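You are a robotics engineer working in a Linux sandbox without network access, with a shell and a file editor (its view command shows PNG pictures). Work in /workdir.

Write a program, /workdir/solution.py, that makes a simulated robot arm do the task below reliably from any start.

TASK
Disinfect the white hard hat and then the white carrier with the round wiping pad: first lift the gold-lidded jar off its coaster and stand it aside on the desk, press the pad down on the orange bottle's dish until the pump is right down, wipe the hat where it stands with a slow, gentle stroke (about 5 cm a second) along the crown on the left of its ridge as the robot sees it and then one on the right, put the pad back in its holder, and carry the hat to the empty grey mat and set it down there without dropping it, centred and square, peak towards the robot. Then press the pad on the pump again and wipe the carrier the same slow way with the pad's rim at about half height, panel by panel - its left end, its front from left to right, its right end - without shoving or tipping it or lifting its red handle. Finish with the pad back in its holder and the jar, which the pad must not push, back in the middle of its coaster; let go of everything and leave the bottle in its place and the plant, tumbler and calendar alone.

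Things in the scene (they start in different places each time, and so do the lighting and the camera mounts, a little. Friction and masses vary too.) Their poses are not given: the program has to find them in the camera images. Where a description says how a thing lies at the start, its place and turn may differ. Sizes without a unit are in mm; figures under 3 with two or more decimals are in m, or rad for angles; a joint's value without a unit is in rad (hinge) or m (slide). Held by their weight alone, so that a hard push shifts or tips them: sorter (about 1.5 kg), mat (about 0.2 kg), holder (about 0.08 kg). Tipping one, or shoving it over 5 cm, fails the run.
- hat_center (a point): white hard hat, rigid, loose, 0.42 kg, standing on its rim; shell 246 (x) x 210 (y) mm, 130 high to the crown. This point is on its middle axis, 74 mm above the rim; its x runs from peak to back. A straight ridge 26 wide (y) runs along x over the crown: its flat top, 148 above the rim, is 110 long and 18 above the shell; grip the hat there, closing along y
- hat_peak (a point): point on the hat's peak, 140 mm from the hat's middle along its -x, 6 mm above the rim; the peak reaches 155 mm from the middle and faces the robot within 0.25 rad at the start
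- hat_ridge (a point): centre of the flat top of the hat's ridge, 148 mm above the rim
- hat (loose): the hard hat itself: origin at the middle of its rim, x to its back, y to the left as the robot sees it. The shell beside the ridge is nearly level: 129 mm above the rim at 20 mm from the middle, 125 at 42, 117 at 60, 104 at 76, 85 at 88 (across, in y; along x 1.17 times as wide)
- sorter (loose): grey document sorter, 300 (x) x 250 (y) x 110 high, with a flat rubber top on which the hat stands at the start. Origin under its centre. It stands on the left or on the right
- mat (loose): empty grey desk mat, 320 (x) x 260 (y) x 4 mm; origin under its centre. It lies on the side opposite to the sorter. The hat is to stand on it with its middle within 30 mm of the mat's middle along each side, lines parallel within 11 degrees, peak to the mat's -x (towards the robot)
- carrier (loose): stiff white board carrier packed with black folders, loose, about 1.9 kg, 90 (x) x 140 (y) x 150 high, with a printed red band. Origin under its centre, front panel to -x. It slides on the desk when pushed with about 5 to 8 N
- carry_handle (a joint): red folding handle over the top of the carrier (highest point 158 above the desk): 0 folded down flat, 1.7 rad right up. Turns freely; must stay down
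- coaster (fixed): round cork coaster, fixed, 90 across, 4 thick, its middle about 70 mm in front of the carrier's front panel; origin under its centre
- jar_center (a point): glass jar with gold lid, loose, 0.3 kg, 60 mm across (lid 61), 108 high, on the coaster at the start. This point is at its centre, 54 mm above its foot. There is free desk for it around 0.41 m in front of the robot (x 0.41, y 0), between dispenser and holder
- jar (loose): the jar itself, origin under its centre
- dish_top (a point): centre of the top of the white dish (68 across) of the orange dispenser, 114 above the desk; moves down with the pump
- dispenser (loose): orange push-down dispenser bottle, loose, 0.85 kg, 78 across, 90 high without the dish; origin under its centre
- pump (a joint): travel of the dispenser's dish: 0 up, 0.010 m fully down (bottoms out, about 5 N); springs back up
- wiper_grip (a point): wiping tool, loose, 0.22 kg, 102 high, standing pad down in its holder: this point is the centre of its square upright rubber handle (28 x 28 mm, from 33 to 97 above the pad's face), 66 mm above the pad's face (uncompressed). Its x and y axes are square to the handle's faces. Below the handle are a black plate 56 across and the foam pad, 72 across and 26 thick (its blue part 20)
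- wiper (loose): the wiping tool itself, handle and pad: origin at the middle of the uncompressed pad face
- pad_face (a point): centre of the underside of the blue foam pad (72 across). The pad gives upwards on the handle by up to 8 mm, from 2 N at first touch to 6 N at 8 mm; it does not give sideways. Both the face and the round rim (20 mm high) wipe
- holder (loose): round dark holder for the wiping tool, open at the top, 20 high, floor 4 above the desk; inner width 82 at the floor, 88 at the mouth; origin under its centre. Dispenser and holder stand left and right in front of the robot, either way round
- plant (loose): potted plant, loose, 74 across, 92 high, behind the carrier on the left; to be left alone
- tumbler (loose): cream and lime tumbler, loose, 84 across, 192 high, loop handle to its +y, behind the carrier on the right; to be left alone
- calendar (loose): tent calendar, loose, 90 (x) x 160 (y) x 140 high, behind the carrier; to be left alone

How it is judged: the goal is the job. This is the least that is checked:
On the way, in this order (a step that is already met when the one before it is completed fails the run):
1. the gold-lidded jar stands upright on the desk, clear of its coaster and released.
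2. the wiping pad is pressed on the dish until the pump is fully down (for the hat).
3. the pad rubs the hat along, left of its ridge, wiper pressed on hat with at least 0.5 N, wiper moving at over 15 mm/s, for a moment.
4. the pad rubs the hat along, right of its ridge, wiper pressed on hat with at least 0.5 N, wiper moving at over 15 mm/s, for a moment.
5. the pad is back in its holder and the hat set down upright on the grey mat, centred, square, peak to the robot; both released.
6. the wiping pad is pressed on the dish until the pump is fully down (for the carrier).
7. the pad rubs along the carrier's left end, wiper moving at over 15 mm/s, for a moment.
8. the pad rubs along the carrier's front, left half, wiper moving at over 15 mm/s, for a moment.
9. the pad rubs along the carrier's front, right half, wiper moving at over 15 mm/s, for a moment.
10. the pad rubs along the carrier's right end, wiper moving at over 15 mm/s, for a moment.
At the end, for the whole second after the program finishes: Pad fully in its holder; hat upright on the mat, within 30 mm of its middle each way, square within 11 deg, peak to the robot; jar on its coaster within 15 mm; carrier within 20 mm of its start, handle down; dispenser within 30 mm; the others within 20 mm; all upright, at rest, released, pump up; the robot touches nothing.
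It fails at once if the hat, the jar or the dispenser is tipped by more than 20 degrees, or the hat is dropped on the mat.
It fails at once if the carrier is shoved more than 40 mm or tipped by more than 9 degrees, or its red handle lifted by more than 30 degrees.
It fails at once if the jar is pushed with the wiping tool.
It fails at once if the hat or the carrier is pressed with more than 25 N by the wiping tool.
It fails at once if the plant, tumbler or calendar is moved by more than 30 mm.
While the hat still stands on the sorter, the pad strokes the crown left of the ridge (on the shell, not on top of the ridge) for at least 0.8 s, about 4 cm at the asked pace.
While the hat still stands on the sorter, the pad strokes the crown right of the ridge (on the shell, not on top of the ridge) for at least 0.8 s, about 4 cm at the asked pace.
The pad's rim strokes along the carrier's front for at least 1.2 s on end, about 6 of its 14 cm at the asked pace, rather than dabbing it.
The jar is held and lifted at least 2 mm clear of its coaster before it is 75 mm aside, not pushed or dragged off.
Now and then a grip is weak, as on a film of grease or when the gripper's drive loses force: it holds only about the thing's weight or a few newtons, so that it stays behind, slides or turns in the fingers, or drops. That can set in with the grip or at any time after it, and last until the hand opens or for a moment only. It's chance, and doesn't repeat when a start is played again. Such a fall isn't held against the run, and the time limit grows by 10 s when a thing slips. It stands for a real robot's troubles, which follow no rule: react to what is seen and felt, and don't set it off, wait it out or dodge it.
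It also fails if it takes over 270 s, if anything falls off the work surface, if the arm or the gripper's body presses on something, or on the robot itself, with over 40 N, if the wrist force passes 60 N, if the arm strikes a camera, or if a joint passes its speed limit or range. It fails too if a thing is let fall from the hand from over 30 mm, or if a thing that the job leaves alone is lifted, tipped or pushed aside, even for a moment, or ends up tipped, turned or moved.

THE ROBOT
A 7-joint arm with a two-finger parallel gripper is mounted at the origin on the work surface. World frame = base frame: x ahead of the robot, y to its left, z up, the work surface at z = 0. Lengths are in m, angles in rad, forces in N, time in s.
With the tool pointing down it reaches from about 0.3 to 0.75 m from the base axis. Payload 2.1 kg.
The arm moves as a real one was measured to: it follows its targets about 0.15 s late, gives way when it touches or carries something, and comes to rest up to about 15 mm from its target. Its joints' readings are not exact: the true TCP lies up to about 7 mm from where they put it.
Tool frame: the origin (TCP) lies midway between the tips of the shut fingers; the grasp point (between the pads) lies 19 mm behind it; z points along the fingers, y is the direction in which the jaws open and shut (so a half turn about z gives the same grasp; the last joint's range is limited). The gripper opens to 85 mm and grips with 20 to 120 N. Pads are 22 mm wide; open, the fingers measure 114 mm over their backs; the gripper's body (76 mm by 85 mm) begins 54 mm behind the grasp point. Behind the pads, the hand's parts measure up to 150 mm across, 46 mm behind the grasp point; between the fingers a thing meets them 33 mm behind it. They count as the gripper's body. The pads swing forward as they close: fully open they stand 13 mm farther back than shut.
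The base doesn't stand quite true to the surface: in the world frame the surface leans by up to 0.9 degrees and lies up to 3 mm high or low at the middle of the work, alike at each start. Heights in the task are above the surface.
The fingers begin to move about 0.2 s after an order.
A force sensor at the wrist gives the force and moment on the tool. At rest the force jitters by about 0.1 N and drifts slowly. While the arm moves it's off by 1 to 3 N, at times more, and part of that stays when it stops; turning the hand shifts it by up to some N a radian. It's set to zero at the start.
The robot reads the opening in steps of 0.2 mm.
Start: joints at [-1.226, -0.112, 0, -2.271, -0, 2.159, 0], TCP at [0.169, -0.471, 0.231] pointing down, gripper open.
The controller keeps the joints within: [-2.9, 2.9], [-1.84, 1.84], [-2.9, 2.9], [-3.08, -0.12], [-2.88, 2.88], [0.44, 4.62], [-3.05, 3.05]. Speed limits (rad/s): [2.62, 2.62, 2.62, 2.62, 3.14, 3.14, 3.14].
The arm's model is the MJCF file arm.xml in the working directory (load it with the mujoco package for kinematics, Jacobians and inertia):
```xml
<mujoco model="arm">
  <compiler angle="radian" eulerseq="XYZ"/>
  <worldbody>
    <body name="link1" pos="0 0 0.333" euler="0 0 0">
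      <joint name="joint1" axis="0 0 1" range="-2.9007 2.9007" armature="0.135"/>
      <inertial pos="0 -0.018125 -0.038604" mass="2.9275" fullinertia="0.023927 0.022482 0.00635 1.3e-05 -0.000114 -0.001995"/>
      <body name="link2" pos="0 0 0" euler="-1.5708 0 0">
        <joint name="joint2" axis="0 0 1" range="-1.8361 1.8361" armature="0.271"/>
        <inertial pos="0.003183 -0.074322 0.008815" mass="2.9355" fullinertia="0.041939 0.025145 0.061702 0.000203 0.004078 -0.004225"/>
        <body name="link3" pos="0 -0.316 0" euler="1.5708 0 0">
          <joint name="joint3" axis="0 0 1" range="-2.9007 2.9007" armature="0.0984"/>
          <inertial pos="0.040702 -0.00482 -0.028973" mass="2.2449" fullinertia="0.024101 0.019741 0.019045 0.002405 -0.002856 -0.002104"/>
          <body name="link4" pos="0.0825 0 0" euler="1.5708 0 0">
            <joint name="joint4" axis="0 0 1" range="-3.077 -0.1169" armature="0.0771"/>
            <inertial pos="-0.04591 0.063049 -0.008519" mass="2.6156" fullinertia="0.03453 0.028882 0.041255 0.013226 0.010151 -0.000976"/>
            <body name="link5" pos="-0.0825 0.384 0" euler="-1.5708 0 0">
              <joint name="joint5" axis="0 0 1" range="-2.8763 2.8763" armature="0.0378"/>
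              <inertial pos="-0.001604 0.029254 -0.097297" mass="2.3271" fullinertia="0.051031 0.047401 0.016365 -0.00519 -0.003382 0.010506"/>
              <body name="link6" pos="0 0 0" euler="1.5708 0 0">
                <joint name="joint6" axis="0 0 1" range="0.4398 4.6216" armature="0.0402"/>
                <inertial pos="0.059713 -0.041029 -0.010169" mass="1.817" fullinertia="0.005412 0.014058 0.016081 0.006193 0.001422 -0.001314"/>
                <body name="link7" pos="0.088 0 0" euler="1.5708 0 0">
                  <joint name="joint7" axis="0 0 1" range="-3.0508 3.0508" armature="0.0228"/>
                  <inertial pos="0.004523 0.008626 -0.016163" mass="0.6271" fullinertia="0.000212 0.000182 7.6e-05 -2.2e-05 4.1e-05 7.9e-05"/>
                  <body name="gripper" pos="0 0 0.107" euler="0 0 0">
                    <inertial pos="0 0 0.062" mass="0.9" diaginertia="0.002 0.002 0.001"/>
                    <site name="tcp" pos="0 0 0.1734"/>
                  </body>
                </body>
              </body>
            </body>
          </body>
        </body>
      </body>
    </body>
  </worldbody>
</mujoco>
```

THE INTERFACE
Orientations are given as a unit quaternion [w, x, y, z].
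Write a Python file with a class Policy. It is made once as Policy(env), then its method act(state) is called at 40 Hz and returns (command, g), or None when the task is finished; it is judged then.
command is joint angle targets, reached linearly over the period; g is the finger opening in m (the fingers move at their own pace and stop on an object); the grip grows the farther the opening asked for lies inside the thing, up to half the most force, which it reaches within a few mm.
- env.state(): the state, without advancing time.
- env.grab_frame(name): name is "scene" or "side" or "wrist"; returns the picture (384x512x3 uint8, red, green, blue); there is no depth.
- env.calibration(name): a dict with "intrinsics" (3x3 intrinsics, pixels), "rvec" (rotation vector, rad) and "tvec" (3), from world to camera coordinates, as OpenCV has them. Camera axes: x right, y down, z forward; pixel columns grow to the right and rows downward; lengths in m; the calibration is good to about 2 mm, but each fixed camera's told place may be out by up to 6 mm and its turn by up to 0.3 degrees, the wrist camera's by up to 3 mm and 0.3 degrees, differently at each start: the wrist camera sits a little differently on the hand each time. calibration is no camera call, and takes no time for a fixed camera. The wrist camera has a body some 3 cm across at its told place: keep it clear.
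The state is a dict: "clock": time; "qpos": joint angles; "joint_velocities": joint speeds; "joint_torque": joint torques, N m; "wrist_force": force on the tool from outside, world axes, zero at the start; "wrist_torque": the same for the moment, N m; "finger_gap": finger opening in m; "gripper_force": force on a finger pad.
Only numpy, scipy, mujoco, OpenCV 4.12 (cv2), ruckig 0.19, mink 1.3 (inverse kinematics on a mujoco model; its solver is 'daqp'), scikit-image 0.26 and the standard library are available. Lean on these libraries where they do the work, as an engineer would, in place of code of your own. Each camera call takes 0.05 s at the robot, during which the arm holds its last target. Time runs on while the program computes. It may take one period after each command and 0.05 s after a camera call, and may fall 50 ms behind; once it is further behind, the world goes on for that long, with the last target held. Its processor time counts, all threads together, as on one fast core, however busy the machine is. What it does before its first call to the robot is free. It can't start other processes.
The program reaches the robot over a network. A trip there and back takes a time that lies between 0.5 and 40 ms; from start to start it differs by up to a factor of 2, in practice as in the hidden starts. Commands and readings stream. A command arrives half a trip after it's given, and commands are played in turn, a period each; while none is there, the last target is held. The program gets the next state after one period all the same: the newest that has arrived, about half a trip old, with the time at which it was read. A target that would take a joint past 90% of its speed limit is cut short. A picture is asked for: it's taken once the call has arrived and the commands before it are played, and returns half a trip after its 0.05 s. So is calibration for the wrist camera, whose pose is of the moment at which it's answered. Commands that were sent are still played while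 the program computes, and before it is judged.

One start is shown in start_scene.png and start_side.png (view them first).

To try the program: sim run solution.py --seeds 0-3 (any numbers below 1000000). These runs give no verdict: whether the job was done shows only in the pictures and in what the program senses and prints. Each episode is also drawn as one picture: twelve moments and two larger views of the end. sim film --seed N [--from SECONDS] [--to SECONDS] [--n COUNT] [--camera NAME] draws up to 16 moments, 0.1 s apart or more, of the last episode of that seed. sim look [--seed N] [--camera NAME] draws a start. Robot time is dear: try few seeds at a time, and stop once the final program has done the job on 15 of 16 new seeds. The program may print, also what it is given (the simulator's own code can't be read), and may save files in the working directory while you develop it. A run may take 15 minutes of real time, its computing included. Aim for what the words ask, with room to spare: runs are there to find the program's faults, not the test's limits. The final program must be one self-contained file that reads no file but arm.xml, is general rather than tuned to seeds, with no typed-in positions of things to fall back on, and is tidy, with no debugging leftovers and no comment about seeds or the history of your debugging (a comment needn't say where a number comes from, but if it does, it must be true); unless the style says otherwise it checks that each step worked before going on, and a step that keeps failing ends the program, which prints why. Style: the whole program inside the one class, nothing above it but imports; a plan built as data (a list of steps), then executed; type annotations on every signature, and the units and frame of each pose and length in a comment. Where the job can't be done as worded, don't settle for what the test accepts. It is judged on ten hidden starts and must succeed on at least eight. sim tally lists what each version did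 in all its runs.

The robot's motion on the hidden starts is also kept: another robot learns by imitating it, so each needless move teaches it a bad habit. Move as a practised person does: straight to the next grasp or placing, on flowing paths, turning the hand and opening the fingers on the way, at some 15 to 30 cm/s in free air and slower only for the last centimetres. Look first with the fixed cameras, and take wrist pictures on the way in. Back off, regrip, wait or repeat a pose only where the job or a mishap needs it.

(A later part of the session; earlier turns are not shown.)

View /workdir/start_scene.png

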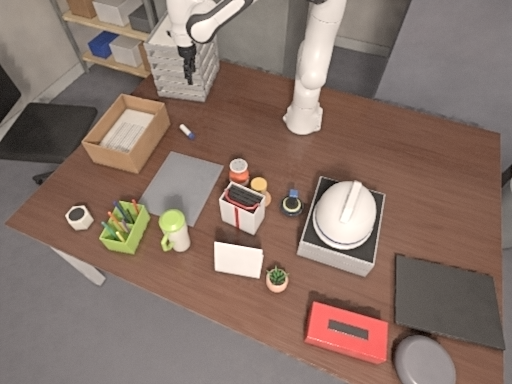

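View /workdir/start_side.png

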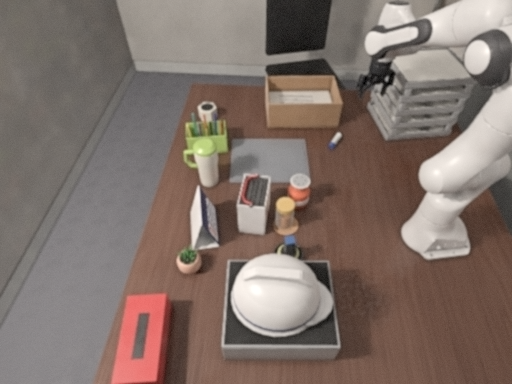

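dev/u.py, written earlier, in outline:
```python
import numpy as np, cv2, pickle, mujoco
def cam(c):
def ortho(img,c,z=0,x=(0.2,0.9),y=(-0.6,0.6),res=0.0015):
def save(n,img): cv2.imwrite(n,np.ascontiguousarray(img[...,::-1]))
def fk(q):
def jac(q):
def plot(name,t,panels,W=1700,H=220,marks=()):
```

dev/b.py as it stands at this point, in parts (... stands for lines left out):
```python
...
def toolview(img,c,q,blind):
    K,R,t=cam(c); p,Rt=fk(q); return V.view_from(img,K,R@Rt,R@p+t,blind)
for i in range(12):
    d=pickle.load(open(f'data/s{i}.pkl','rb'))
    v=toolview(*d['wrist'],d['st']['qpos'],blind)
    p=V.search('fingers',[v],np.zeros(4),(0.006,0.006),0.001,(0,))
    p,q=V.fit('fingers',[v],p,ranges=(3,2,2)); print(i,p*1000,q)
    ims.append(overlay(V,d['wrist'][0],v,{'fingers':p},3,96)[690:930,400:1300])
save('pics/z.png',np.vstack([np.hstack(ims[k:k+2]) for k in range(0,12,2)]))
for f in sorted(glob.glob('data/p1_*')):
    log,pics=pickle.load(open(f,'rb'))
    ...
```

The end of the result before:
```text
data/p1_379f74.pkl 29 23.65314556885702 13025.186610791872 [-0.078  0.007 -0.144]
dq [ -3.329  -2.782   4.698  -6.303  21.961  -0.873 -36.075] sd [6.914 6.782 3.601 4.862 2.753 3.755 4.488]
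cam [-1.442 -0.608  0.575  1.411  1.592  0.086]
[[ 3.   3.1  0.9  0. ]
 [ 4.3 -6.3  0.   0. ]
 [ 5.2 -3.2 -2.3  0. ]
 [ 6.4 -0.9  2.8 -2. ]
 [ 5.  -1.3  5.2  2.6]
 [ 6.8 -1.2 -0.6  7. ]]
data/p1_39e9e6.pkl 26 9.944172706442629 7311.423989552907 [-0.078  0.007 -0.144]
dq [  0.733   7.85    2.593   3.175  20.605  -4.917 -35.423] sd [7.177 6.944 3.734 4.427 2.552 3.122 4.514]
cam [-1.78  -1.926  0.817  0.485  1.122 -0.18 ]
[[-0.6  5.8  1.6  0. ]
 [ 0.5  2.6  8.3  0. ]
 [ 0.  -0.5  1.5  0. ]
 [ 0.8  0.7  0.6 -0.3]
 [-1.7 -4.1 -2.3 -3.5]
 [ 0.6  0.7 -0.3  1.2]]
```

```bash
cd /workdir; cat > solution.py <<'E'
import itertools
from collections import deque
from collections.abc import Callable, Generator, Sequence
from typing import Any, NamedTuple

import cv2
import mink
import mujoco
import numpy as np
import ruckig
from scipy.spatial.transform import Rotation


class Policy:
    """Disinfects the hard hat and the carrier with the wiping pad.

    Units are m, rad, N and s throughout. Frames:
      world  the robot's base: x ahead, y left, z up
      tool   origin at the TCP, z along the fingers, y along the jaws' travel
      own    a thing's frame: origin under its middle, z up
    A thing's pose is [x, y, z, yaw] of its own frame in the world.
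    A hand pose is [x, y, z, yaw, roll] of the TCP in the world; at yaw = roll = 0
    the fingers point down and close along world y.
    """

    Command = tuple[np.ndarray, float]  # joint targets (rad), finger opening (m)
    Motion = Generator[Command, None, Any]

    class Mishap(Exception):
        """A step did not work out."""

    class Step(NamedTuple):
        title: str
        holding: str | None  # the thing that has to be in the hand for this step
        action: Callable[..., Generator]
        args: tuple = ()

    class Grip(NamedTuple):
        width: float    # m, between the jaws when held
        opening: float  # m, to pass over the thing
        height: float   # m, of the TCP in the thing's own frame
        lift: float     # m, world z, to clear what it stands on or in
        weight: float   # N

    class View(NamedTuple):
        cues: dict[str, np.ndarray]  # one image per colour cue
        matrix: np.ndarray           # 3x4, world (m) to pixels
        eye: np.ndarray              # camera position, m, world
        blind: np.ndarray | None     # non-zero where the hand hides the scene

    PERIOD = 0.025  # s
    TRIES = 4       # per step

    # The arm's servo, identified from logged motion: a joint spring and damper plus a
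    # Cartesian pair at the flange, behind a dead time and against dry friction.
    JOINT_SPRING = np.array([40.0, 30, 50, 25, 35, 25, 10])      # N m/rad
    JOINT_DAMPER = np.array([4.0, 6, 5, 5, 3, 2, 1])             # N m s/rad
    FLANGE_SPRING = np.array([750.0, 750, 750, 15, 15, 15])      # N/m, N m/rad
    FLANGE_DAMPER = np.array([37.0, 37, 37, 2, 2, 2])            # N s/m, N m s/rad
    FRICTION = np.array([0.75, 1.0, 0.7, 0.97, 0.7, 0.9, 0.52])  # N m
    DEAD_TIME = 4                                                # periods
    # True minus read joint angles (rad), from a bundle adjustment of wrist pictures.
    JOINT_OFFSET = np.array([0.0, 0.0, 0.003, 0.0, 0.021, 0.0, -0.036])
    FLANGE_TO_TCP = 0.1734  # m, tool z

    FREE_SPEED = 0.27   # m/s
    NEAR_SPEED = 0.07   # m/s, the last centimetres
    TOUCH_SPEED = 0.025  # m/s, feeling for a surface
    WIPE_SPEED = 0.05   # m/s
    MARGIN = 0.015      # m, kept round everything when travelling

    GRIPS = {
        'jar': Grip(0.061, 0.085, 0.072, 0.018, 2.9),
        'wiper': Grip(0.028, 0.056, 0.058, 0.024, 2.2),
        'hat': Grip(0.026, 0.050, 0.133, 0.018, 4.1),
    }
    # The room things take, as rounded boxes in their own frames (m):
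    # (x of the middle, half length, half width, rounding radius, top).
    BULK = {
        'jar': [(0, 0, 0, 0.031, 0.108)],
        'wiper': [(0, 0, 0, 0.020, 0.102), (0, 0, 0, 0.036, 0.033)],
        'holder': [(0, 0, 0, 0.048, 0.020)],
        'dispenser': [(0, 0, 0, 0.039, 0.114)],
        'carrier': [(0, 0.045, 0.070, 0, 0.158)],
        'sorter': [(0, 0.150, 0.125, 0, 0.110)],
        'hat': [(0, 0.018, 0, 0.105, 0.085), (0, 0.015, 0, 0.088, 0.117), (0, 0.010, 0, 0.060, 0.130),
                (0, 0.075, 0, 0.013, 0.148), (-0.080, 0, 0, 0.075, 0.015)],
        'plant': [(0, 0, 0, 0.042, 0.092)],
        'tumbler': [(0, 0, 0, 0.060, 0.192)],
        'calendar': [(0, 0.025, 0.080, 0, 0.140), (0, 0.045, 0.080, 0, 0.060)],
    }
    # The hand and what it carries, as discs (m): (tool x of the middle, radius, height of the underside).
    # Heights are above the TCP for the hand and above the thing's origin for a load.
    HAND_DISCS = [(0, 0.045, 0.0), (0, 0.070, 0.050), (-0.078, 0.025, 0.120)]
    LOAD_DISCS = {'jar': [(0, 0.031, 0)], 'wiper': [(0, 0.036, 0)], 'hat': [(0, 0.123, 0), (-0.080, 0.075, 0)]}
    PAD_RADIUS = 0.036      # m
    DISH_TOP = 0.114        # m, dispenser frame
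    CARRIER_HALF = np.array([0.045, 0.070])  # m, carrier frame x and y
    FREE_DESK = np.array([0.41, 0.0])        # m, world: where the task says the jar may stand

    # ------------------------------------------------------------------ the plan

    def __init__(self, env: Any) -> None:
        self.env = env
        self.model = mujoco.MjModel.from_xml_path('arm.xml')
        self.data = mujoco.MjData(self.model)
        self.arm = mink.Configuration(self.model)
        self.tcp_task = mink.FrameTask('tcp', 'site', position_cost=1.0, orientation_cost=1.0)
        self.elbow_task = mink.PostureTask(self.model, cost=[0, 0, 0.05, 0, 0, 0, 0])
        self.elbow_task.set_target(np.zeros(7))
        self.shapes = self.build_shapes()

        self.state: dict[str, Any] = {}
        self.poses: dict[str, np.ndarray] = {}  # things' poses, world
        self.held: str | None = None
        self.in_hand = np.zeros(4)              # held thing's origin (m, tool) and yaw less the hand's
        self.opening = 0.085                    # m, ordered
        self.load = 0.0                         # N, carried weight
        self.touching = False
        self.target = np.zeros(5)               # hand pose now asked for, world
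        self.pending = np.zeros((0, 5))         # its increments for the coming periods
        self.joint_targets: deque[np.ndarray] = deque(maxlen=self.DEAD_TIME + 1)
        self.speed = np.zeros(7)                # rad/s, of the joint targets
        self.acceleration = np.zeros(7)         # rad/s^2
        self.slide = np.zeros(7)                # share of the friction being offset, -1 to 1
        self.trim = np.zeros(7)                 # N m, integral term
        self.wrenches: deque[np.ndarray] = deque(maxlen=40)  # force (N) and moment (N m), world
        self.camera = np.eye(4)                 # wrist camera's pose, tool frame
        self.intrinsics = np.eye(3)
        self.program = self.execute(self.build_plan())

    def act(self, state: dict[str, Any]) -> Command | None:
        self.state = state
        self.wrenches.append(np.r_[state['wrist_force'], state['wrist_torque']])
        return next(self.program, None)

    def build_plan(self) -> list[Step]:
        step = self.Step
        return [
            step('find everything', None, self.survey),
            step('stand the jar aside', 'jar', self.put_jar, ('aside',)),
            step('press the pump for the hat', 'wiper', self.press_pump, ('hat',)),
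            step('wipe the hat left of its ridge', 'wiper', self.wipe_hat, (1,)),
            step('wipe the hat right of its ridge', 'wiper', self.wipe_hat, (-1,)),
            step('put the pad back', 'wiper', self.put_wiper),
            step('carry the hat to the mat', 'hat', self.put_hat),
            step('press the pump for the carrier', 'wiper', self.press_pump, ('carrier',)),
            step("wipe the carrier's left end", 'wiper', self.wipe_panel, ((0, 1),)),
            step("wipe the carrier's front", 'wiper', self.wipe_panel, ((-1, 0),)),
            step("wipe the carrier's right end", 'wiper', self.wipe_panel, ((0, -1),)),
            step('put the pad back', 'wiper', self.put_wiper),
            step('put the jar back on its coaster', 'jar', self.put_jar, ('coaster',)),
            step('withdraw', None, self.withdraw),
        ]

    def execute(self, plan: list[Step]) -> Motion:
        self.start_up()
        for step in plan:
            for attempt in range(self.TRIES):
                try:
                    if attempt:
                        yield from self.recover()
                    if step.holding and self.held != step.holding:
                        yield from self.pick(step.holding)
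                    yield from step.action(*step.args)
                    break
                except self.Mishap as mishap:
                    self.halt()
                    print(f"{self.state['clock']:.1f} s, {step.title}: {mishap}")
            else:
                print(f'Giving up: could not {step.title}.')
                return

    def check(self, condition: bool, complaint: str) -> None:
        if not condition:
            raise self.Mishap(complaint)

    # ------------------------------------------------------------------ the steps

    def survey(self) -> Motion:
        """Finds everything with the fixed cameras, then sharpens it from above the jar."""
        self.find_all([self.fixed_view('scene'), self.fixed_view('side')])
        jar, yaw = self.poses['jar'], self.poses['carrier'][3]
        yield from self.travel(np.r_[jar[:3] + (-0.015, 0, 0.26), yaw, 0])
        yield from self.settle()
        view = self.wrist_view()
        rough = {name: pose.copy() for name, pose in self.poses.items()}
        for name in ('dispenser', 'carrier', 'jar', 'wiper'):
            self.refind(name, view)
        shift = np.mean([(self.poses[name] - rough[name])[:2] for name in ('dispenser', 'carrier', 'jar')], axis=0)
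        for name in ('hat', 'sorter', 'mat', 'plant', 'tumbler', 'calendar'):
            self.poses[name][:2] += shift
        self.poses['coaster'] = self.poses['jar'].copy()
        self.poses['holder'] = self.poses['wiper'] - (0, 0, 0.004, 0)
        self.poses['aside'] = self.free_spot()

    def free_spot(self) -> np.ndarray:
        """A pose (world) on the free desk that leaves the most room round the jar."""
        spots = self.FREE_DESK + np.array(list(itertools.product(np.linspace(-0.05, 0.01, 13), np.linspace(-0.05, 0.05, 21))))
        room = np.min([np.linalg.norm(spots - self.poses[name][:2], axis=1) - wanted
                       for name, wanted in (('coaster', 0.105), ('dispenser', 0.125), ('holder', 0.125))], axis=0)
        best = spots[np.argmax(np.minimum(room, 0) - 0.1 * np.linalg.norm(spots - self.FREE_DESK, axis=1))]
        return np.r_[best, self.poses['coaster'][2] - 0.004, 0]

    def pick(self, name: str) -> Motion:
        """Grips a thing from above, lifts it clear and makes sure that it came along."""
        grip = self.GRIPS[name]
        if name == 'hat':
            yield from self.travel(self.hand_over(name) + (-0.01, 0, 0.085, 0, 0), grip.opening)
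            yield from self.settle()
            self.refind(name, self.wrist_view())
        grasp = self.hand_over(name)
        yield from self.travel(grasp + (0, 0, 0.012, 0, 0), grip.opening)
        yield from self.go(grasp, self.NEAR_SPEED, blend=0.0)
        self.touching, self.opening = True, grip.width - 0.010
        yield from self.await_fingers()
        self.check(abs(self.state['finger_gap'] - grip.width) < 0.005, f'the fingers did not close on the {name}')
        self.take(name, self.poses[name])
        self.touching, self.load = False, grip.weight
        yield from self.go(self.goal() + (0, 0, grip.lift, 0, 0), 0.10)
        yield from self.settle()
        self.inspect_grip()

    def hand_over(self, name: str) -> np.ndarray:
        """The hand pose (world) that grips a thing where it stands."""
        pose = self.poses[name]
        if name == 'jar':
            yaw = self.poses['carrier'][3]
        elif name == 'wiper':
            yaw = self.nearest_turn(pose[3], np.pi / 2, 0.0)
        else:
            yaw = pose[3]
        return np.r_[pose[:3] + (0, 0, self.GRIPS[name].height), yaw, 0]

    def take(self, name: str, pose: np.ndarray) -> None:
        """Notes that the hand now holds a thing that is at the given pose (world)."""
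        position, rotation = self.tcp()
        self.held = name
        self.in_hand = np.r_[rotation.T @ (pose[:3] - position), pose[3] - self.target[3]]
        self.in_hand[1] = 0.0

    def inspect_grip(self) -> None:
        self.wrist_view()

    def hand_for(self, point: np.ndarray, yaw: float, roll: float = 0.0) -> np.ndarray:
        """The hand pose (world) that brings the held thing's origin to a point (m, world)."""
        return np.r_[point - self.tool_rotation(yaw, roll) @ self.in_hand[:3], yaw, roll]

    def held_point(self) -> np.ndarray:
        """Where the held thing's origin is now (m, world)."""
        position, rotation = self.tcp()
        return position + rotation @ self.in_hand[:3]

    def put_jar(self, place: str) -> Motion:
        """Carries the jar low over the desk and stands it on the free spot or the coaster."""
        hand = self.hand_for(self.poses[place][:3], self.goal()[3])
        yield from self.go(np.r_[hand[:2], self.goal()[2:]], 0.18)
        yield from self.set_down(hand)

    def put_wiper(self) -> Motion:
        floor = self.poses['holder'][:3] + (0, 0, 0.004)
        hand = self.hand_for(floor, self.poses['wiper'][3] - self.in_hand[3])
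        yield from self.travel(hand + (0, 0, 0.026, 0, 0))
        yield from self.set_down(hand)

    def put_hat(self) -> Motion:
        mat = self.poses['mat']
        hand = self.hand_for(mat[:3] + (0, 0, 0.004), mat[3] - self.in_hand[3])
        yield from self.travel(hand + (0, 0, 0.025, 0, 0))
        yield from self.set_down(hand)

    def set_down(self, hand: np.ndarray) -> Motion:
        """Lowers the held thing until it stands, about at the given hand pose (world), and lets go."""
        name = self.held
        grip = self.GRIPS[name]
        yield from self.go(hand + (0, 0, 0.008, 0, 0), self.NEAR_SPEED, blend=0.15)
        landed = yield from self.feel_down(0.022, grip.weight + 0.8)
        self.check(landed, f'the {name} did not come to stand')
        self.poses[name] = np.r_[self.held_point(), self.target[3] + self.in_hand[3]]
        yield from self.let_go()
        self.wrist_view()

    def let_go(self) -> Motion:
        self.opening = self.GRIPS[self.held].opening
        self.held, self.load = None, 0.0
        self.target[2] = self.tcp()[0][2]
        yield from self.await_fingers()
        self.touching = False

    def press_pump(self, next_up: str) -> Motion:
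        """Presses the pad on the dish until pump and pad have both bottomed out."""
        dish = self.poses['dispenser'][:3] + (0, 0, self.DISH_TOP)
        yaw = self.poses[next_up][3] if next_up == 'hat' else (self.goal()[3] + self.carrier_yaw()) / 2
        yield from self.travel(self.hand_for(dish + (0, 0, 0.020), yaw))
        yield from self.go(self.hand_for(dish + (0, 0, 0.006), yaw), self.NEAR_SPEED, blend=0.15)
        pressed = yield from self.feel_down(0.045, 9.5, 0.035)
        yield from self.wait(0.2)
        depth = dish[2] - self.held_point()[2]
        self.touching = False
        self.check(pressed and 0.010 < depth < 0.028, f'the pump did not bottom out (depth {depth:.3f} m)')

    def wipe_hat(self, side: int) -> Motion:
        """One stroke along the crown: side 1 is the left, front to back; -1 the right, back to front."""
        if side == 1:
            hat = self.poses['hat']
            yield from self.travel(self.hand_for(self.to_world(hat, np.array([-0.03, 0.02, 0.175])), hat[3]))
            yield from self.settle()
            self.refind('hat', self.wrist_view())
        hat = self.poses['hat']
        roll = -0.15 * side  # lays the pad's face on the shell, which falls away from the ridge
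        start, end = (self.hand_for(self.to_world(hat, np.array([x * side, 0.057 * side, 0.1235])), hat[3], roll)
                      for x in (-0.045, 0.045))
        yield from self.travel(start + (0, 0, 0.022, 0, 0))
        yield from self.go(start + (0, 0, 0.007, 0, 0), self.NEAR_SPEED, blend=0.15)
        idle = self.idle_wrench()
        self.check((yield from self.feel_down(0.022, 1.8)), 'the pad did not meet the hat')
        forces = yield from self.rub(end - start, np.array([0, 0, -1.0]), 3.2, lambda: self.wrench()[2] - idle[2])
        self.touching = False
        self.check(np.mean(forces > 1.0) > 0.75, 'the pad did not stay on the hat')

    def carrier_yaw(self) -> float:
        """The hand's yaw (world) at the carrier: jaws across the front, so the fingers clear the handle's pins."""
        return self.nearest_turn(self.poses['carrier'][3] + np.pi / 2, np.pi, self.goal()[3])

    def wipe_panel(self, outward: tuple[int, int]) -> Motion:
        """One stroke with the pad's rim along the panel with this outward normal (carrier frame)."""
        carrier, yaw = self.poses['carrier'], self.carrier_yaw()
        out = np.r_[self.to_world(np.r_[0, 0, 0, carrier[3]], np.r_[outward, 0]), 0, 0]
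        start, end = (self.hand_for(point, yaw) for point in self.plan_stroke(np.array(outward)))
        standoff = 0.009 * out
        entry, leave = (np.r_[pose[:2], max(pose[2], self.rim_floor(pose + standoff, 0.004)), pose[3:]] for pose in (start, end))
        if outward == (0, 1) or not self.beside_carrier():
            yield from self.travel(entry + standoff)
        else:
            yield from self.round_corner(entry + standoff, out)
        yield from self.settle()
        idle = self.wrench(6)
        lever = self.FLANGE_TO_TCP + self.in_hand[2] - 0.010  # m, from the force sensor to the rim

        def push() -> float:
            moment = (self.wrench() - idle)[3:]
            return (moment[0] * out[1] - moment[1] * out[0]) / lever

        self.touching = True
        self.check((yield from self.feel(-0.022 * out, 0.018, lambda: push() > 0.6)), 'the pad did not meet the carrier')
        if entry[2] > start[2]:
            yield from self.rub(start - entry, -out[:3], 1.0, push)
        forces = yield from self.rub(end - start, -out[:3], 1.8, push)
        if leave[2] > end[2]:
            yield from self.rub(leave - end, -out[:3], 0.5, push)
        self.touching = False
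        yield from self.go(self.goal() + 1.3 * standoff, self.NEAR_SPEED, blend=0.2)
        self.check(np.mean(forces > 0.4) > 0.8, 'the pad did not stay on the carrier')

    def plan_stroke(self, outward: np.ndarray) -> np.ndarray:
        """First and last position (m, world) of the pad's face along a panel.

        The stroke is the longest stretch that the neighbours leave free with the rim at half
        height; if they leave next to none, it is made just high enough to pass over them.
        """
        along = np.array([-outward[1], outward[0]])
        reach = np.abs(along) @ self.CARRIER_HALF - 0.006
        line = outward * (self.CARRIER_HALF + self.PAD_RADIUS) + np.linspace(-reach, reach, 41)[:, None] * along
        for height in (0.065, 0.098, 0.116, 0.120):
            points = self.to_world(self.poses['carrier'], np.c_[line, np.full(len(line), height)])
            free = np.ones(len(points), bool)
            for name in self.BULK.keys() - {'carrier', 'wiper'}:
                gap = 0.003 if name == 'sorter' else 0.008
                free &= self.top_near(name, points[:, :2], self.PAD_RADIUS + gap) < points[:, 2]
            runs = [list(run) for is_free, run in itertools.groupby(range(len(free)), free.__getitem__) if is_free]
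            run = max(runs, key=len, default=[])
            if len(run) > (0.6 if outward[0] else 0.35) * len(free):
                return points[[run[0], run[-1]]]
        raise self.Mishap('there is no room for the pad beside the carrier')

    def rim_floor(self, hand: np.ndarray, gap: float) -> float:
        """The lowest TCP height (m, world) at which the pad keeps a gap (m) to the carrier's neighbours."""
        tops = [self.top_near(name, hand[None, :2], self.PAD_RADIUS + gap)[0] for name in self.BULK.keys() - {'carrier', 'wiper'}]
        return max(tops) + 0.008 + self.in_hand[2]

    def beside_carrier(self) -> bool:
        pad = self.held_point()
        return pad[2] < self.top_near('carrier', pad[None, :2], self.PAD_RADIUS + 0.02)[0]

    def round_corner(self, hand: np.ndarray, out: np.ndarray) -> Motion:
        """Takes the pad round a corner of the carrier to a hand pose (world) off the panel facing 'out'."""
        here = self.goal()
        corner = here + ((hand - here) @ out) * out
        path = np.r_[np.linspace(here, corner, 8), np.linspace(corner, hand, 8)]
        height = max(here[2], hand[2], *(self.rim_floor(pose, 0.004) for pose in path[1:-1]))
        for pose, blend in ((here, 0.1), (corner, 0.4), (hand, 0.1)):
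            yield from self.go(np.r_[pose[:2], height, hand[3:]], 0.15, blend)
        yield from self.go(hand, 0.15)

    def withdraw(self) -> Motion:
        yield from self.go(self.goal() + (0, 0, 0.12, 0, 0), self.FREE_SPEED)
        yield from self.settle()

    def recover(self) -> Motion:
        yield from self.wait(0.5)
        self.wrist_view()
        raise self.Mishap('no recovery')

    # ------------------------------------------------------------------ touch

    def wrench(self, periods: int = 2) -> np.ndarray:
        """Force (N) and moment (N m) on the tool, world axes, averaged over the last periods."""
        return np.mean(list(self.wrenches)[-periods:], axis=0)

    def idle_wrench(self) -> np.ndarray:
        """What the sensor (N, N m, world axes) has mostly read during the last second."""
        return np.median(self.wrenches, axis=0)

    def feel(self, move: np.ndarray, speed: float, met: Callable[[], bool]) -> Motion:
        """Makes a move (hand pose change, world) until met() holds; returns whether it did."""
        self.queue(move, self.profile(move, speed))
        while len(self.pending):
            yield self.tick()
            if met():
                self.halt()
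                return True
        return False

    def feel_down(self, depth: float, force: float, speed: float = TOUCH_SPEED) -> Motion:
        """Goes down by at most depth (m) until the hand is pushed up by force (N); returns whether it was."""
        idle = self.idle_wrench()[2]
        self.touching = True
        return (yield from self.feel(np.array([0, 0, -depth, 0, 0]), speed, lambda: self.wrench(3)[2] - idle > force))

    def rub(self, move: np.ndarray, inward: np.ndarray, force: float, measure: Callable[[], float]) -> Motion:
        """Strokes (hand pose change, world) while pressing along inward (world); returns the forces (N) felt."""
        self.queue(move, self.profile(move, self.WIPE_SPEED))
        forces = []
        while len(self.pending):
            forces.append(measure())
            rate = np.clip(0.004 * (force - forces[-1]), -0.03, 0.01)  # m/s
            self.target[:3] += inward * rate * self.PERIOD
            yield self.tick()
        return np.array(forces)

    def await_fingers(self) -> Motion:
        """Waits until the fingers have reached their opening or stopped on something."""
        gaps: deque[float] = deque(maxlen=4)
        for _ in range(round(1.5 / self.PERIOD)):
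            yield self.tick()
            gaps.append(self.state['finger_gap'])
            gripping = self.opening < gaps[-1] and self.state['gripper_force'] > 10 and np.ptp(gaps) < 0.0005
            if gripping or abs(gaps[-1] - self.opening) < 0.005:
                return

    # ------------------------------------------------------------------ paths

    def goal(self) -> np.ndarray:
        """The hand pose (world) at which the queued moves end."""
        return self.target + self.pending.sum(axis=0)

    def profile(self, move: np.ndarray, speed: float) -> np.ndarray:
        """The share of a move (hand pose change) done after each period, at a top speed (m/s)."""
        length, turn = np.linalg.norm(move[:3]), np.abs(move[3:]).max()
        if length < 1e-4 and turn < 1e-3:
            return np.ones(1)
        linear = np.array([speed, 0.5 if self.held == 'hat' else 0.8, 5.0])  # m/s, m/s^2, m/s^3
        angular = np.array([1.3, 3.5, 20.0])                                 # rad/s, rad/s^2, rad/s^3
        limits = np.minimum(linear / max(length, 1e-4), angular / max(turn, 1e-3))
        request, trajectory = ruckig.InputParameter(1), ruckig.Trajectory(1)
        request.target_position = [1.0]
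        request.max_velocity, request.max_acceleration, request.max_jerk = limits[:, None].tolist()
        ruckig.Ruckig(1).calculate(request, trajectory)
        times = np.linspace(0, trajectory.duration, int(np.ceil(trajectory.duration / self.PERIOD)) + 1)
        return np.array([trajectory.at_time(t)[0][0] for t in times[1:]])

    def queue(self, move: np.ndarray, shares: np.ndarray, delay: int = 0) -> None:
        """Lays a move (hand pose change, world) over those under way, starting after some periods."""
        end = delay + len(shares)
        self.pending = np.pad(self.pending, ((0, max(0, end - len(self.pending))), (0, 0)))
        self.pending[delay:end] += np.diff(shares, prepend=0)[:, None] * move

    def play(self, blend: float) -> Motion:
        """Plays the queued moves but for their last 'blend' seconds, which merge with the next move."""
        while len(self.pending) * self.PERIOD > blend:
            yield self.tick()

    def go(self, hand: np.ndarray, speed: float, blend: float = 0.25) -> Motion:
        """Moves straight to a hand pose (world)."""
        move = hand - self.goal()
        self.queue(move, self.profile(move, speed))
        yield from self.play(blend)

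    def travel(self, hand: np.ndarray, opening: float | None = None) -> Motion:
        """Moves to a hand pose (world) in one arc: rise, crossing and descent overlap as far as there is room."""
        yield from self.play(0.1)
        here, up = self.goal(), np.array([0, 0, 1.0, 0, 0])
        across = (hand - here) * (1 - up)
        shares = self.profile(across, self.FREE_SPEED)
        floor = self.floor(here + shares[:, None] * across)
        extent = np.linalg.norm(across[:2]) + 0.06 * np.abs(across[3:]).max()  # m, swept by the fingers
        floor[(shares * extent < 0.003) | ((1 - shares) * extent < 0.003)] = -np.inf
        cruise = max(here[2], hand[2], floor.max())
        rise, fall = (cruise - here[2]) * up, (hand[2] - cruise) * up
        rise_shares, fall_shares = (self.profile(move, 0.8 * self.FREE_SPEED) for move in (rise, fall))

        def clears(start: float, move: np.ndarray, done: np.ndarray, lead: int) -> bool:
            heights = start + move[2] * np.interp(np.arange(len(shares)) + lead, np.arange(len(done)), done)
            return bool(np.all(heights >= floor - 0.001))

        cross_at = next(n for n in itertools.count() if clears(here[2], rise, rise_shares, n))
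        earliest = max(0, len(shares) - len(fall_shares), len(rise_shares) - cross_at - 6)
        fall_at = next(n for n in itertools.count(earliest) if clears(cruise, fall, fall_shares, -n))
        self.queue(rise, rise_shares)
        self.queue(across, shares, cross_at)
        self.queue(fall, fall_shares, cross_at + fall_at)
        if opening is not None:
            yield from self.wait(cross_at * self.PERIOD)
            self.opening = opening
        yield from self.play(0.2)

    def floor(self, hands: np.ndarray) -> np.ndarray:
        """For each hand pose (world), the lowest TCP height (m, world) that passes over everything."""
        discs = list(self.HAND_DISCS)
        if self.held:
            discs += [(x, radius, height - self.in_hand[2]) for x, radius, height in self.LOAD_DISCS[self.held]]
        ahead = np.c_[np.cos(hands[:, 3]), np.sin(hands[:, 3])]
        return np.max([self.top_near(name, hands[:, :2] + x * ahead, radius + self.MARGIN) + self.MARGIN - height
                       for name in self.BULK.keys() - {self.held} for x, radius, height in discs], axis=0)

    def top_near(self, name: str, points: np.ndarray, radius: float) -> np.ndarray:
        """For each point (m, world x and y), how high (m, world) a thing reaches within the radius (m)."""
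        pose = self.poses[name]
        own = (points - pose[:2]) @ self.turn(pose[3])[:2, :2]
        tops = np.full(len(points), -np.inf)
        for x, half_x, half_y, rounding, top in self.BULK[name]:
            distance = np.linalg.norm(np.maximum(np.abs(own - (x, 0)) - (half_x, half_y), 0), axis=1) - rounding
            tops = np.where(distance < radius, np.maximum(tops, pose[2] + top), tops)
        return tops

    def halt(self) -> None:
        self.pending = self.pending[:0]

    def wait(self, seconds: float) -> Motion:
        for _ in range(round(seconds / self.PERIOD)):
            yield self.tick()

    def settle(self) -> Motion:
        """Plays out the queued moves and lets the arm catch up."""
        yield from self.play(0.0)
        for _ in range(round(0.4 / self.PERIOD)):
            if np.abs(self.state['joint_velocities']).max() < 0.04:
                return
            yield self.tick()

    # ------------------------------------------------------------------ the arm

    def start_up(self) -> None:
        """Takes over the arm where it stands and notes where the wrist camera sits on the hand."""
        calibration = self.env.calibration('wrist')
        told_tcp = np.eye(4)
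        told_tcp[:3, 3], told_tcp[:3, :3] = self.forward(self.state['qpos'])
        self.camera = np.linalg.inv(self.extrinsics(calibration) @ told_tcp)
        self.intrinsics = np.asarray(calibration['intrinsics'])
        position, rotation = self.tcp()
        self.target = np.r_[position, np.arctan2(rotation[1, 0], rotation[0, 0]), 0]
        self.arm.update(self.state['qpos'] + self.JOINT_OFFSET)
        self.joint_targets.extend([self.inverse(self.target)] * (self.DEAD_TIME + 1))

    def forward(self, joints: np.ndarray) -> tuple[np.ndarray, np.ndarray]:
        """Position (m) and rotation of the tool frame in the world at these joint angles."""
        self.data.qpos[:] = joints
        mujoco.mj_kinematics(self.model, self.data)
        return self.data.site('tcp').xpos.copy(), self.data.site('tcp').xmat.reshape(3, 3).copy()

    def tcp(self) -> tuple[np.ndarray, np.ndarray]:
        """Position (m) and rotation of the tool frame in the world now."""
        return self.forward(self.state['qpos'] + self.JOINT_OFFSET)

    def inverse(self, hand: np.ndarray) -> np.ndarray:
        """Joint angles for a hand pose (world) close to the last one."""
        rotation = mink.SO3.from_matrix(self.tool_rotation(hand[3], hand[4]))
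        self.tcp_task.set_target(mink.SE3.from_rotation_and_translation(rotation, hand[:3]))
        for _ in range(2):
            self.arm.integrate_inplace(mink.solve_ik(self.arm, [self.tcp_task, self.elbow_task], 1.0, 'daqp', 1e-6), 1.0)
        return self.arm.q

    def tick(self) -> Command:
        """Advances the target by a period and leads it by what the servo's damping, friction and load take up."""
        if len(self.pending):
            self.target, self.pending = self.target + self.pending[0], self.pending[1:]
        joints = self.inverse(self.target)
        speed = (joints - self.joint_targets[-1]) / self.PERIOD
        self.acceleration += 0.4 * ((speed - self.speed) / self.PERIOD - self.acceleration)
        self.speed = speed
        self.joint_targets.append(joints)
        error = self.joint_targets[0] - self.state['qpos'] - self.JOINT_OFFSET

        self.data.qpos[:] = joints
        mujoco.mj_forward(self.model, self.data)
        jacobian, inertial = np.zeros((6, 7)), np.zeros(7)
        mujoco.mj_jacBody(self.model, self.data, jacobian[:3], jacobian[3:], self.model.body('gripper').id)
        mujoco.mj_mulM(self.model, self.data, inertial, self.acceleration)
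        spring = np.diag(self.JOINT_SPRING) + jacobian.T * self.FLANGE_SPRING @ jacobian
        damper = np.diag(self.JOINT_DAMPER) + jacobian.T * self.FLANGE_DAMPER @ jacobian

        self.slide += 0.4 * (np.clip(speed / 0.015 + error / 0.003, -1, 1) - self.slide)
        if not self.touching:
            self.trim = np.clip(self.trim + 1.5 * self.PERIOD * spring @ np.clip(error, -0.005, 0.005), -2.5, 2.5)
        torque = damper @ speed + inertial + 0.85 * self.FRICTION * self.slide + jacobian[2] * (self.load + 1.2) + self.trim
        return joints - self.JOINT_OFFSET + np.linalg.solve(spring, torque), self.opening

    # ------------------------------------------------------------------ geometry

    @staticmethod
    def turn(yaw: float) -> np.ndarray:
        cos, sin = np.cos(yaw), np.sin(yaw)
        return np.array([[cos, -sin, 0], [sin, cos, 0], [0, 0, 1]])

    @staticmethod
    def tool_rotation(yaw: float, roll: float) -> np.ndarray:
        return Rotation.from_euler('ZX', [yaw, roll + np.pi]).as_matrix()

    @staticmethod
    def nearest_turn(yaw: float, symmetry: float, wanted: float) -> float:
        """Of the yaws that differ by whole steps of symmetry, the one nearest the wanted one."""
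        return yaw + symmetry * round((wanted - yaw) / symmetry)

    def to_world(self, pose: np.ndarray, points: np.ndarray) -> np.ndarray:
        """Points (m) from the own frame of a thing at this pose into the world."""
        return points @ self.turn(pose[3]).T + pose[:3]

    @staticmethod
    def extrinsics(calibration: dict[str, Any]) -> np.ndarray:
        """4x4 transform (m) from the world to a camera."""
        transform = np.eye(4)
        transform[:3, :3] = Rotation.from_rotvec(np.ravel(calibration['rvec'])).as_matrix()
        transform[:3, 3] = np.ravel(calibration['tvec'])
        return transform

    @staticmethod
    def box(half_x: float, half_y: float, bottom: float, top: float) -> np.ndarray:
        """Corners (m) of an upright box about the z axis."""
        return np.array(list(itertools.product((-half_x, half_x), (-half_y, half_y), (bottom, top))))

    @staticmethod
    def lathe(*profile: tuple[float, float]) -> np.ndarray:
        """Points (m) on a solid turned about the z axis from (radius, height) pairs."""
        angles = np.linspace(0, 2 * np.pi, 32, endpoint=False)
        return np.vstack([np.c_[r * np.cos(angles), r * np.sin(angles), np.full(32, z)] for r, z in profile])

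    # ------------------------------------------------------------------ vision

    def build_shapes(self) -> dict[str, list[tuple[str, np.ndarray]]]:
        """What is seen of each thing: convex parts (m, own frame), each with the cue in which it stands out."""
        box, lathe = self.box, self.lathe
        shell = lathe((0.020, 0.129), (0.042, 0.125), (0.060, 0.117), (0.076, 0.104), (0.088, 0.085),
                      (0.096, 0.060), (0.099, 0.030), (0.105, 0.003)) * (1.17, 1, 1)
        return {
            'jar': [('gold', lathe((0.0305, 0.094), (0.0305, 0.108)))],
            'wiper': [('blue', box(0.015, 0.015, 0.097, 0.102))],
            'dispenser': [('white', lathe((0.034, 0.108), (0.034, 0.114)))],
            'carrier': [('white', box(0.045, 0.070, 0, 0.150)), ('dark', box(0.042, 0.066, 0.149, 0.150))],
            'mat': [('grey', box(0.160, 0.130, 0, 0.004))],
            'sorter': [('dark', box(0.145, 0.120, 0.109, 0.110)), ('grey', box(0.150, 0.125, 0, 0.110))],
            'hat': [('white', shell), ('white', lathe((0.074, 0.006)) - (0.080, 0, 0)),
                    ('white', np.r_[box(0.055, 0.013, 0.130, 0.148), box(0.088, 0.013, 0.110, 0.120)])],
            'calendar': [('grey', np.r_[box(0.045, 0.080, 0, 0.001), box(0.002, 0.080, 0.139, 0.140)])],
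        }

    def fixed_view(self, name: str) -> View:
        calibration = self.env.calibration(name)
        return self.make_view(self.env.grab_frame(name), np.asarray(calibration['intrinsics']), self.extrinsics(calibration))

    def wrist_view(self) -> View:
        """A wrist picture, with the fingers and the carried pad masked out."""
        image = self.env.grab_frame('wrist')
        self.state = self.env.state()
        tool = np.eye(4)
        tool[:3, 3], tool[:3, :3] = self.tcp()
        view = self.make_view(image, self.intrinsics, np.linalg.inv(tool @ self.camera))
        # The hand's parts, m, tool frame.
        finger = self.box(0.013, 0.008, -0.052, 0.002 - 0.16 * self.state['finger_gap']) + (0, self.state['finger_gap'] / 2 + 0.005, 0)
        knuckle = np.r_[self.box(0.021, 0.016, -0.075, -0.040) + (0, self.state['finger_gap'] / 2 + 0.010, 0),
                        self.box(0.016, 0.010, -0.100, -0.062) + (0, 0.068, 0)]
        parts = [part * (1, side, 1) for part in (finger, knuckle) for side in (1, -1)] + [self.box(0.021, 0.050, -0.100, -0.062)]
        blind = np.zeros(image.shape[:2], np.float32)
        for part in parts:
            pixels = self.project(view, part @ tool[:3, :3].T + tool[:3, 3])
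            cv2.fillConvexPoly(blind, cv2.convexHull(pixels.astype(np.int32)), 1.0)
        return view._replace(blind=blind)

    def make_view(self, image: np.ndarray, intrinsics: np.ndarray, extrinsics: np.ndarray) -> View:
        level = float(np.median(image[::8, ::8].max(axis=2))) + 5.0
        red, green, blue = cv2.split(cv2.GaussianBlur(image.astype(np.float32) / level, (0, 0), 0.7))
        scale = 3 / (red + green + blue + 0.3)
        cues = {
            'white': np.sqrt(blue),
            'dark': -np.sqrt(blue),
            'grey': np.minimum((blue - red) * scale, 0.06),
            'blue': np.maximum(np.minimum(blue - red, 2 * (green - red)) * scale, 0),
            'gold': np.maximum(np.minimum(green - blue, 3 * (red - green)) * scale, 0) * np.minimum(red, 1.3),
            'orange': np.maximum(np.minimum(red - green, 4 * (green - blue)) * scale - 0.45, 0),
            'green': np.maximum(np.minimum(green - red, green - blue) * scale, 0),
        }
        return self.View(cues, intrinsics @ extrinsics[:3], np.linalg.inv(extrinsics)[:3, 3], None)

    @staticmethod
    def project(view: View, points: np.ndarray) -> np.ndarray:
        """Pixels of points (m, world)."""
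        rays = points @ view.matrix[:, :3].T + view.matrix[:, 3]
        return rays[..., :2] / np.maximum(rays[..., 2:], 0.01)

    @staticmethod
    def sample(image: np.ndarray, pixels: np.ndarray) -> np.ndarray:
        grid = pixels.reshape(-1, pixels.shape[-2], 2).astype(np.float32)
        return cv2.remap(image, grid, None, cv2.INTER_LINEAR, borderMode=cv2.BORDER_REPLICATE).reshape(pixels.shape[:-1])

    def outline(self, name: str, pose: np.ndarray, view: View, count: int = 48) -> list[tuple[str, np.ndarray, np.ndarray]]:
        """Per part of a thing at a pose (world): cue, visible silhouette points (m, own frame), outward image normals."""
        hulls = []
        for cue, corners in self.shapes[name]:
            pixels = self.project(view, self.to_world(pose, corners)).astype(np.float32)
            order = cv2.convexHull(pixels, returnPoints=False)[:, 0]
            hulls.append((cue, corners[order], pixels[order]))
        parts = []
        for cue, corners, hull in hulls:
            sides = np.roll(hull, -1, axis=0) - hull
            lengths = np.linalg.norm(sides, axis=1) + 1e-6
            along = np.interp((np.arange(count) + 0.5) / count * lengths.sum(), np.r_[0, np.cumsum(lengths)], np.arange(len(hull) + 1))
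            side = along.astype(int)
            points = corners[side] + (along - side)[:, None] * (np.roll(corners, -1, axis=0) - corners)[side]
            normals = (sides / lengths[:, None])[side][:, ::-1] * (1, -1)
            pixels = self.project(view, self.to_world(pose, points))
            seen = np.all((pixels > 4) & (pixels < np.array(view.cues[cue].shape[::-1]) - 5), axis=1)
            if view.blind is not None:
                seen &= self.sample(view.blind, pixels) == 0
            for other_cue, _, other in hulls:
                if other is not hull and other_cue == cue:
                    seen &= np.array([cv2.pointPolygonTest(other, tuple(pixel), False) < 0 for pixel in pixels])
            if seen.any():
                parts.append((cue, points[seen], normals[seen]))
        return parts

    def spot(self, views: list[View], cue: str, height: float, size: float,
             x_range: Sequence[float], y_range: Sequence[float]) -> np.ndarray:
        """Where (m, world x and y) in the ranges a patch of this size and height (m) shows a cue best."""
        cell = 0.004  # m
        grid = np.stack(np.meshgrid(np.arange(*x_range, cell), np.arange(*y_range, cell), [height]), axis=-1)[:, :, 0]
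        score = np.mean([self.sample(view.cues[cue], self.project(view, grid)) for view in views], axis=0)
        score = cv2.GaussianBlur(score, (0, 0), size / 3 / cell)
        return grid[np.unravel_index(score.argmax(), score.shape)][:2]

    def search(self, name: str, views: list[View], guess: np.ndarray, reach: float, step: float,
               turns: Sequence[float] = (0.0,)) -> np.ndarray:
        """The pose (world) on a grid (m, rad) about the guess at which the silhouette has the most contrast."""
        ticks = np.arange(-reach, reach + step / 2, step)
        shifts = np.array(list(itertools.product(ticks, ticks, [0.0])))
        scores = np.zeros((len(turns), len(shifts)))
        for score, turn in zip(scores, turns):
            pose = guess + (0, 0, 0, turn)
            for view in views:
                width = max(1.5, 0.55 * step * np.linalg.norm(view.matrix[0, :3]) / np.linalg.norm(view.eye - pose[:3]))
                for cue, points, normals in self.outline(name, pose, view, 32):
                    pixels = self.project(view, self.to_world(pose, points) + shifts[:, None])
                    inside, outside = (self.sample(view.cues[cue], pixels + way * width * normals) for way in (-1, 1))
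                    score += np.clip(inside - outside, -0.1, 0.25).sum(axis=1)
        turn, shift = np.unravel_index(scores.argmax(), scores.shape)
        return guess + np.r_[shifts[shift], turns[turn]]

    def fit(self, name: str, views: list[View], guess: np.ndarray, height_spread: float = 0.003) -> tuple[np.ndarray, float]:
        """Snaps a silhouette to the edges near it; returns the pose (world) and the share of it that found one."""
        pose, quality = guess.copy(), 0.0
        prior = np.diag(0.5 / np.array([0.05, 0.05, height_spread, 0.5]))
        for reach in (5, 3, 2, 2):  # pixels
            ticks = np.arange(-reach - 1, reach + 1.1, 0.5)
            offsets = ticks[2:-2]
            slopes, gaps, weights = [], [], []
            for view in views:
                for cue, points, normals in self.outline(name, pose, view):
                    pixels = self.project(view, self.to_world(pose, points))
                    line = self.sample(view.cues[cue], pixels[:, None] + ticks[:, None] * normals[:, None])
                    drop = np.maximum(line[:, :-4] - line[:, 4:], 0)
                    peak = offsets[(drop * np.exp(-0.5 * (offsets / reach) ** 2)).argmax(axis=1)]
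                    edge = drop ** 2 * (np.abs(offsets - peak[:, None]) <= 1.5) + 1e-12
                    gaps.append(edge @ offsets / edge.sum(axis=1))
                    weights.append(np.clip(10 * drop.max(axis=1) - 0.25, 0, 1))
                    moved = [self.project(view, self.to_world(pose + nudge, points)) - pixels for nudge in 1e-4 * np.eye(4)]
                    slopes.append((np.array(moved) * normals).sum(axis=2).T / 1e-4)
            if not slopes:
                return guess, 0.0
            slope, gap, weight = np.vstack(slopes), np.hstack(gaps), np.hstack(weights)
            change = np.zeros(4)
            for _ in range(3):
                trust = np.sqrt(weight / (1 + ((gap - slope @ change) / (0.3 * reach)) ** 2))
                change = np.linalg.lstsq(np.r_[slope * trust[:, None], prior], np.r_[gap * trust, prior @ (guess - pose)])[0]
            pose += change
            quality = float(np.mean((weight > 0.3) & (np.abs(gap - slope @ change) < 1.5)))
        return pose, quality

    def locate(self, name: str, views: list[View], guess: np.ndarray, reach: float, step: float,
               turns: Sequence[float] = (0.0,), least: float = 0.15) -> None:
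        """Searches for a thing about a guessed pose (world) and notes its pose."""
        pose, quality = self.fit(name, views, self.search(name, views, guess, reach, step, turns))
        self.check(quality > least, f'the {name} is not to be seen')
        self.poses[name] = pose

    def find_all(self, views: list[View]) -> None:
        """Finds every thing in the fixed cameras' pictures."""
        front, middle, behind = (0.30, 0.70), (-0.28, 0.28), (0.66, 0.90)  # m, world: stretches of desk to scan
        turns = np.linspace(-0.3, 0.3, 7)
        for name, cue, height, size, base in (('jar', 'gold', 0.108, 0.06, 0.004), ('wiper', 'blue', 0.104, 0.03, 0.004),
                                              ('dispenser', 'orange', 0.060, 0.07, 0.0)):
            self.locate(name, views, np.r_[self.spot(views, cue, height, size, front, middle), base, 0], 0.02, 0.004, least=0.05)
        self.locate('carrier', views, np.r_[self.poses['jar'][:2] + (0.115, 0), 0, 0], 0.054, 0.006, turns)
        self.locate('hat', views, np.r_[self.spot(views, 'white', 0.21, 0.15, front, (-0.55, 0.55)), 0.11, 0], 0.06, 0.01, turns)
        x, y = self.poses['hat'][:2]
        self.locate('sorter', views, np.array([x, y, 0, 0]), 0.048, 0.008, np.linspace(-0.2, 0.2, 9))
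        self.locate('mat', views, np.array([x, -y, 0, 0]), 0.15, 0.015, turns)
        self.locate('calendar', views, np.array([np.mean(behind), 0, 0, 0]), 0.12, 0.012, turns)
        self.poses['plant'] = np.r_[self.spot(views, 'green', 0.075, 0.05, behind, (0.0, 0.35)), 0, 0]
        self.poses['tumbler'] = np.r_[self.spot(views, 'green', 0.185, 0.08, behind, (-0.33, 0.0)), 0, 0]
        self.poses['holder'] = self.poses['wiper'] - (0, 0, 0.004, 0)

    def refind(self, name: str, view: View) -> None:
        """Sharpens a thing's pose with a wrist picture."""
        turns = {'wiper': np.linspace(-0.7, 0.7, 8), 'hat': (-0.08, 0, 0.08)}.get(name, (0.0,))
        self.locate(name, [view], self.poses[name], 0.018, 0.003, turns, least=0.3)
E
cat > dev/harness.txt <<'E'


import pickle as _pk, hashlib as _hl, time as _tm, traceback as _tb
_Base = Policy
class _Env:
    def __init__(s, env, pol): s.e=env; s.p=pol
    def state(s): return s.e.state()
    def calibration(s,n): return s.e.calibration(n)
    def grab_frame(s,n):
        before=s.p.state; im=s.e.grab_frame(n); p=s.p
        p._pics.append(dict(name=n,img=im,cal=s.e.calibration(n) if n!='wrist' else None,before=before,st=s.e.state(),held=p.held,in_hand=p.in_hand.copy(),poses={k:v.copy() for k,v in p.poses.items()},step=p._step))
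        return im
class Policy(_Base):
    def __init__(s, env):
        s._pics=[]; s._log=[]; s._step=''; s._notes=[]
        super().__init__(_Env(env,s))
    def build_plan(s):
        def wrap(st):
            def f(*a):
                s._step=st.title; s._notes.append((s.state['clock'],st.title)); return st.action(*a)
            return st._replace(action=f)
        return [wrap(x) for x in super().build_plan()]
    def fit(s,name,*a,**k):
        r=super().fit(name,*a,**k); s._notes.append((s.state['clock'],'fit',name,r[0].copy(),r[1])); return r
    def act(s, st):
        try: r=super().act(st)
        except Exception: print(_tb.format_exc()); r=None
        if r is not None and st['clock']<200: s._log.append((st,r,s.target.copy(),s.touching,s.held,s.trim.copy()))
        else:
            r=None; h=_hl.md5(s._pics[0]['img'].tobytes()).hexdigest()[:6]; print('log',h)
            _pk.dump(dict(log=s._log,pics=s._pics,notes=s._notes,poses=s.poses,camera=s.camera,K=s.intrinsics),open(f'data/r_{h}.pkl','wb'))
        return r
E
cat > dev/run.sh <<'E'
#!/bin/bash
cd /workdir; cat solution.py dev/harness.txt > dev/t.py; sim run dev/t.py --seeds $1 | tee -a data/runs.txt
E
chmod +x dev/run.sh
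cat > dev/c.py <<'E'
import sys,glob,time; sys.path.insert(0,'dev'); sys.path.insert(0,'.')
from u import *
from solution import Policy
P=Policy(None); ims=[]; P.place=P.to_world
for i in range(12):
    d=pickle.load(open(f'data/s{i}.pkl','rb')); t=time.process_time()
    vs=[P.make_view(d[n][0],d[n][1]['intrinsics'],P.extrinsics(d[n][1])) for n in ('scene','side')]
    P.find_all(vs); P.poses['coaster']=P.poses['jar'].copy(); print(i,round(time.process_time()-t,2),*[f'{n}{P.poses[n]}' for n in ('plant','tumbler','calendar')],P.free_spot())
    P.poses['jar']=P.free_spot(); P.poses['hat']=P.poses['mat'].copy()
    print('   ',[(np.linalg.norm(np.diff(s,axis=0)).round(3),s[0,2].round(3)) for s in (P.plan_stroke(np.array(o)) for o in ((0,1),(-1,0),(0,-1)))])
    im=overlay(P,d['scene'][0],vs[0],{'calendar':P.poses['calendar']},2)
    for n,r,z in (('plant',.037,.06),('tumbler',.042,.19)):
        for p in P.project(vs[0],P.lathe((r,z))+P.poses[n][:3]): cv2.circle(im,tuple((p*2).astype(int).tolist()),1,(0,0,255),-1)
    ims.append(im[330:630,200:700])
save('pics/z.png',np.vstack([np.hstack(ims[k:k+3]) for k in range(0,12,3)]))
E
python dev/c.py
cat > dev/lsim.py <<'E'
import sys; sys.path.insert(0,'dev'); sys.path.insert(0,'.')
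from u import *
from solution import Policy
m=mujoco.MjModel.from_xml_path('arm.xml'); m.opt.timestep=0.001; m.dof_frictionloss[:]=[.75,1.02,.8,.97,.8,.9,.52]; m.dof_solimp[:,:2]=.9999; m.dof_solref[:,0]=0.003; m.opt.gravity[:]=0
d=mujoco.MjData(m); d.qpos[:]=[-1.226,-0.112,0,-2.271,0,2.159,0]
class Env:
    def calibration(s,n): return pickle.load(open('data/s0.pkl','rb'))['wrist'][1]
class T(Policy):
    def build_plan(s): return [s.Step('t',None,s.t)]
    def t(s):
        for p,v in (([.3,-.3,.35,-.5,0],.27),([.5,0,.26,0,0],.27),([.52,0.01,.08,0,0],.22),([.52,0.01,.1,0,0],.1),([.41,0,.1,0,0],.18),([.6,.1,.13,1.57,0],.27),([.52,.1,.13,1.57,0],.05),([.52,-.03,.13,1.57,0],.05)):
            yield from s.go(np.array(p),v); yield from s.settle(); yield from s.wait(0.5)
P=T(Env()); cmds=[d.qpos.copy()]*10; L=[]; DL=float(sys.argv[1]); prev=d.qpos.copy()
while True:
    st=dict(clock=d.time,qpos=d.qpos.copy(),joint_velocities=d.qvel.copy(),wrist_force=np.zeros(3),wrist_torque=np.zeros(3),finger_gap=.085,gripper_force=0)
    r=P.act(st)
    if r is None: break
    cmds.append(r[0]); L.append((d.time,P.target.copy(),P.tcp()[0],r[0]-P.joint_targets[-1]+P.JOINT_OFFSET,P.joint_targets[0]-d.qpos-P.JOINT_OFFSET,P.trim.copy()))
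    for k in range(25):
        x=len(cmds)-1+k/25-DL; i=int(x); qd=cmds[i]+(x-i)*(cmds[i+1]-cmds[i])
        mujoco.mj_step1(m,d); J=np.zeros((6,7)); mujoco.mj_jacBody(m,d,J[:3],J[3:],m.body('gripper').id)
        d.qfrc_applied[:]=(np.diag(P.JOINT_SPRING)+J.T*P.FLANGE_SPRING@J)@(qd-d.qpos)-(np.diag(P.JOINT_DAMPER)+J.T*P.FLANGE_DAMPER@J)@d.qvel-J[2]*1.5
        mujoco.mj_step2(m,d)
t,tg,p,lead,e,tr=map(np.array,zip(*L))
plot('pics/p.png',t,[('tg',tg[:,:3]),('err mm',(np.r_[[tg[0,:3]]*4,tg[:-4,:3]]-p)*1000),('lead',lead),('e',e*1000),('trim',tr)])
E
python dev/lsim.py 4.2
```

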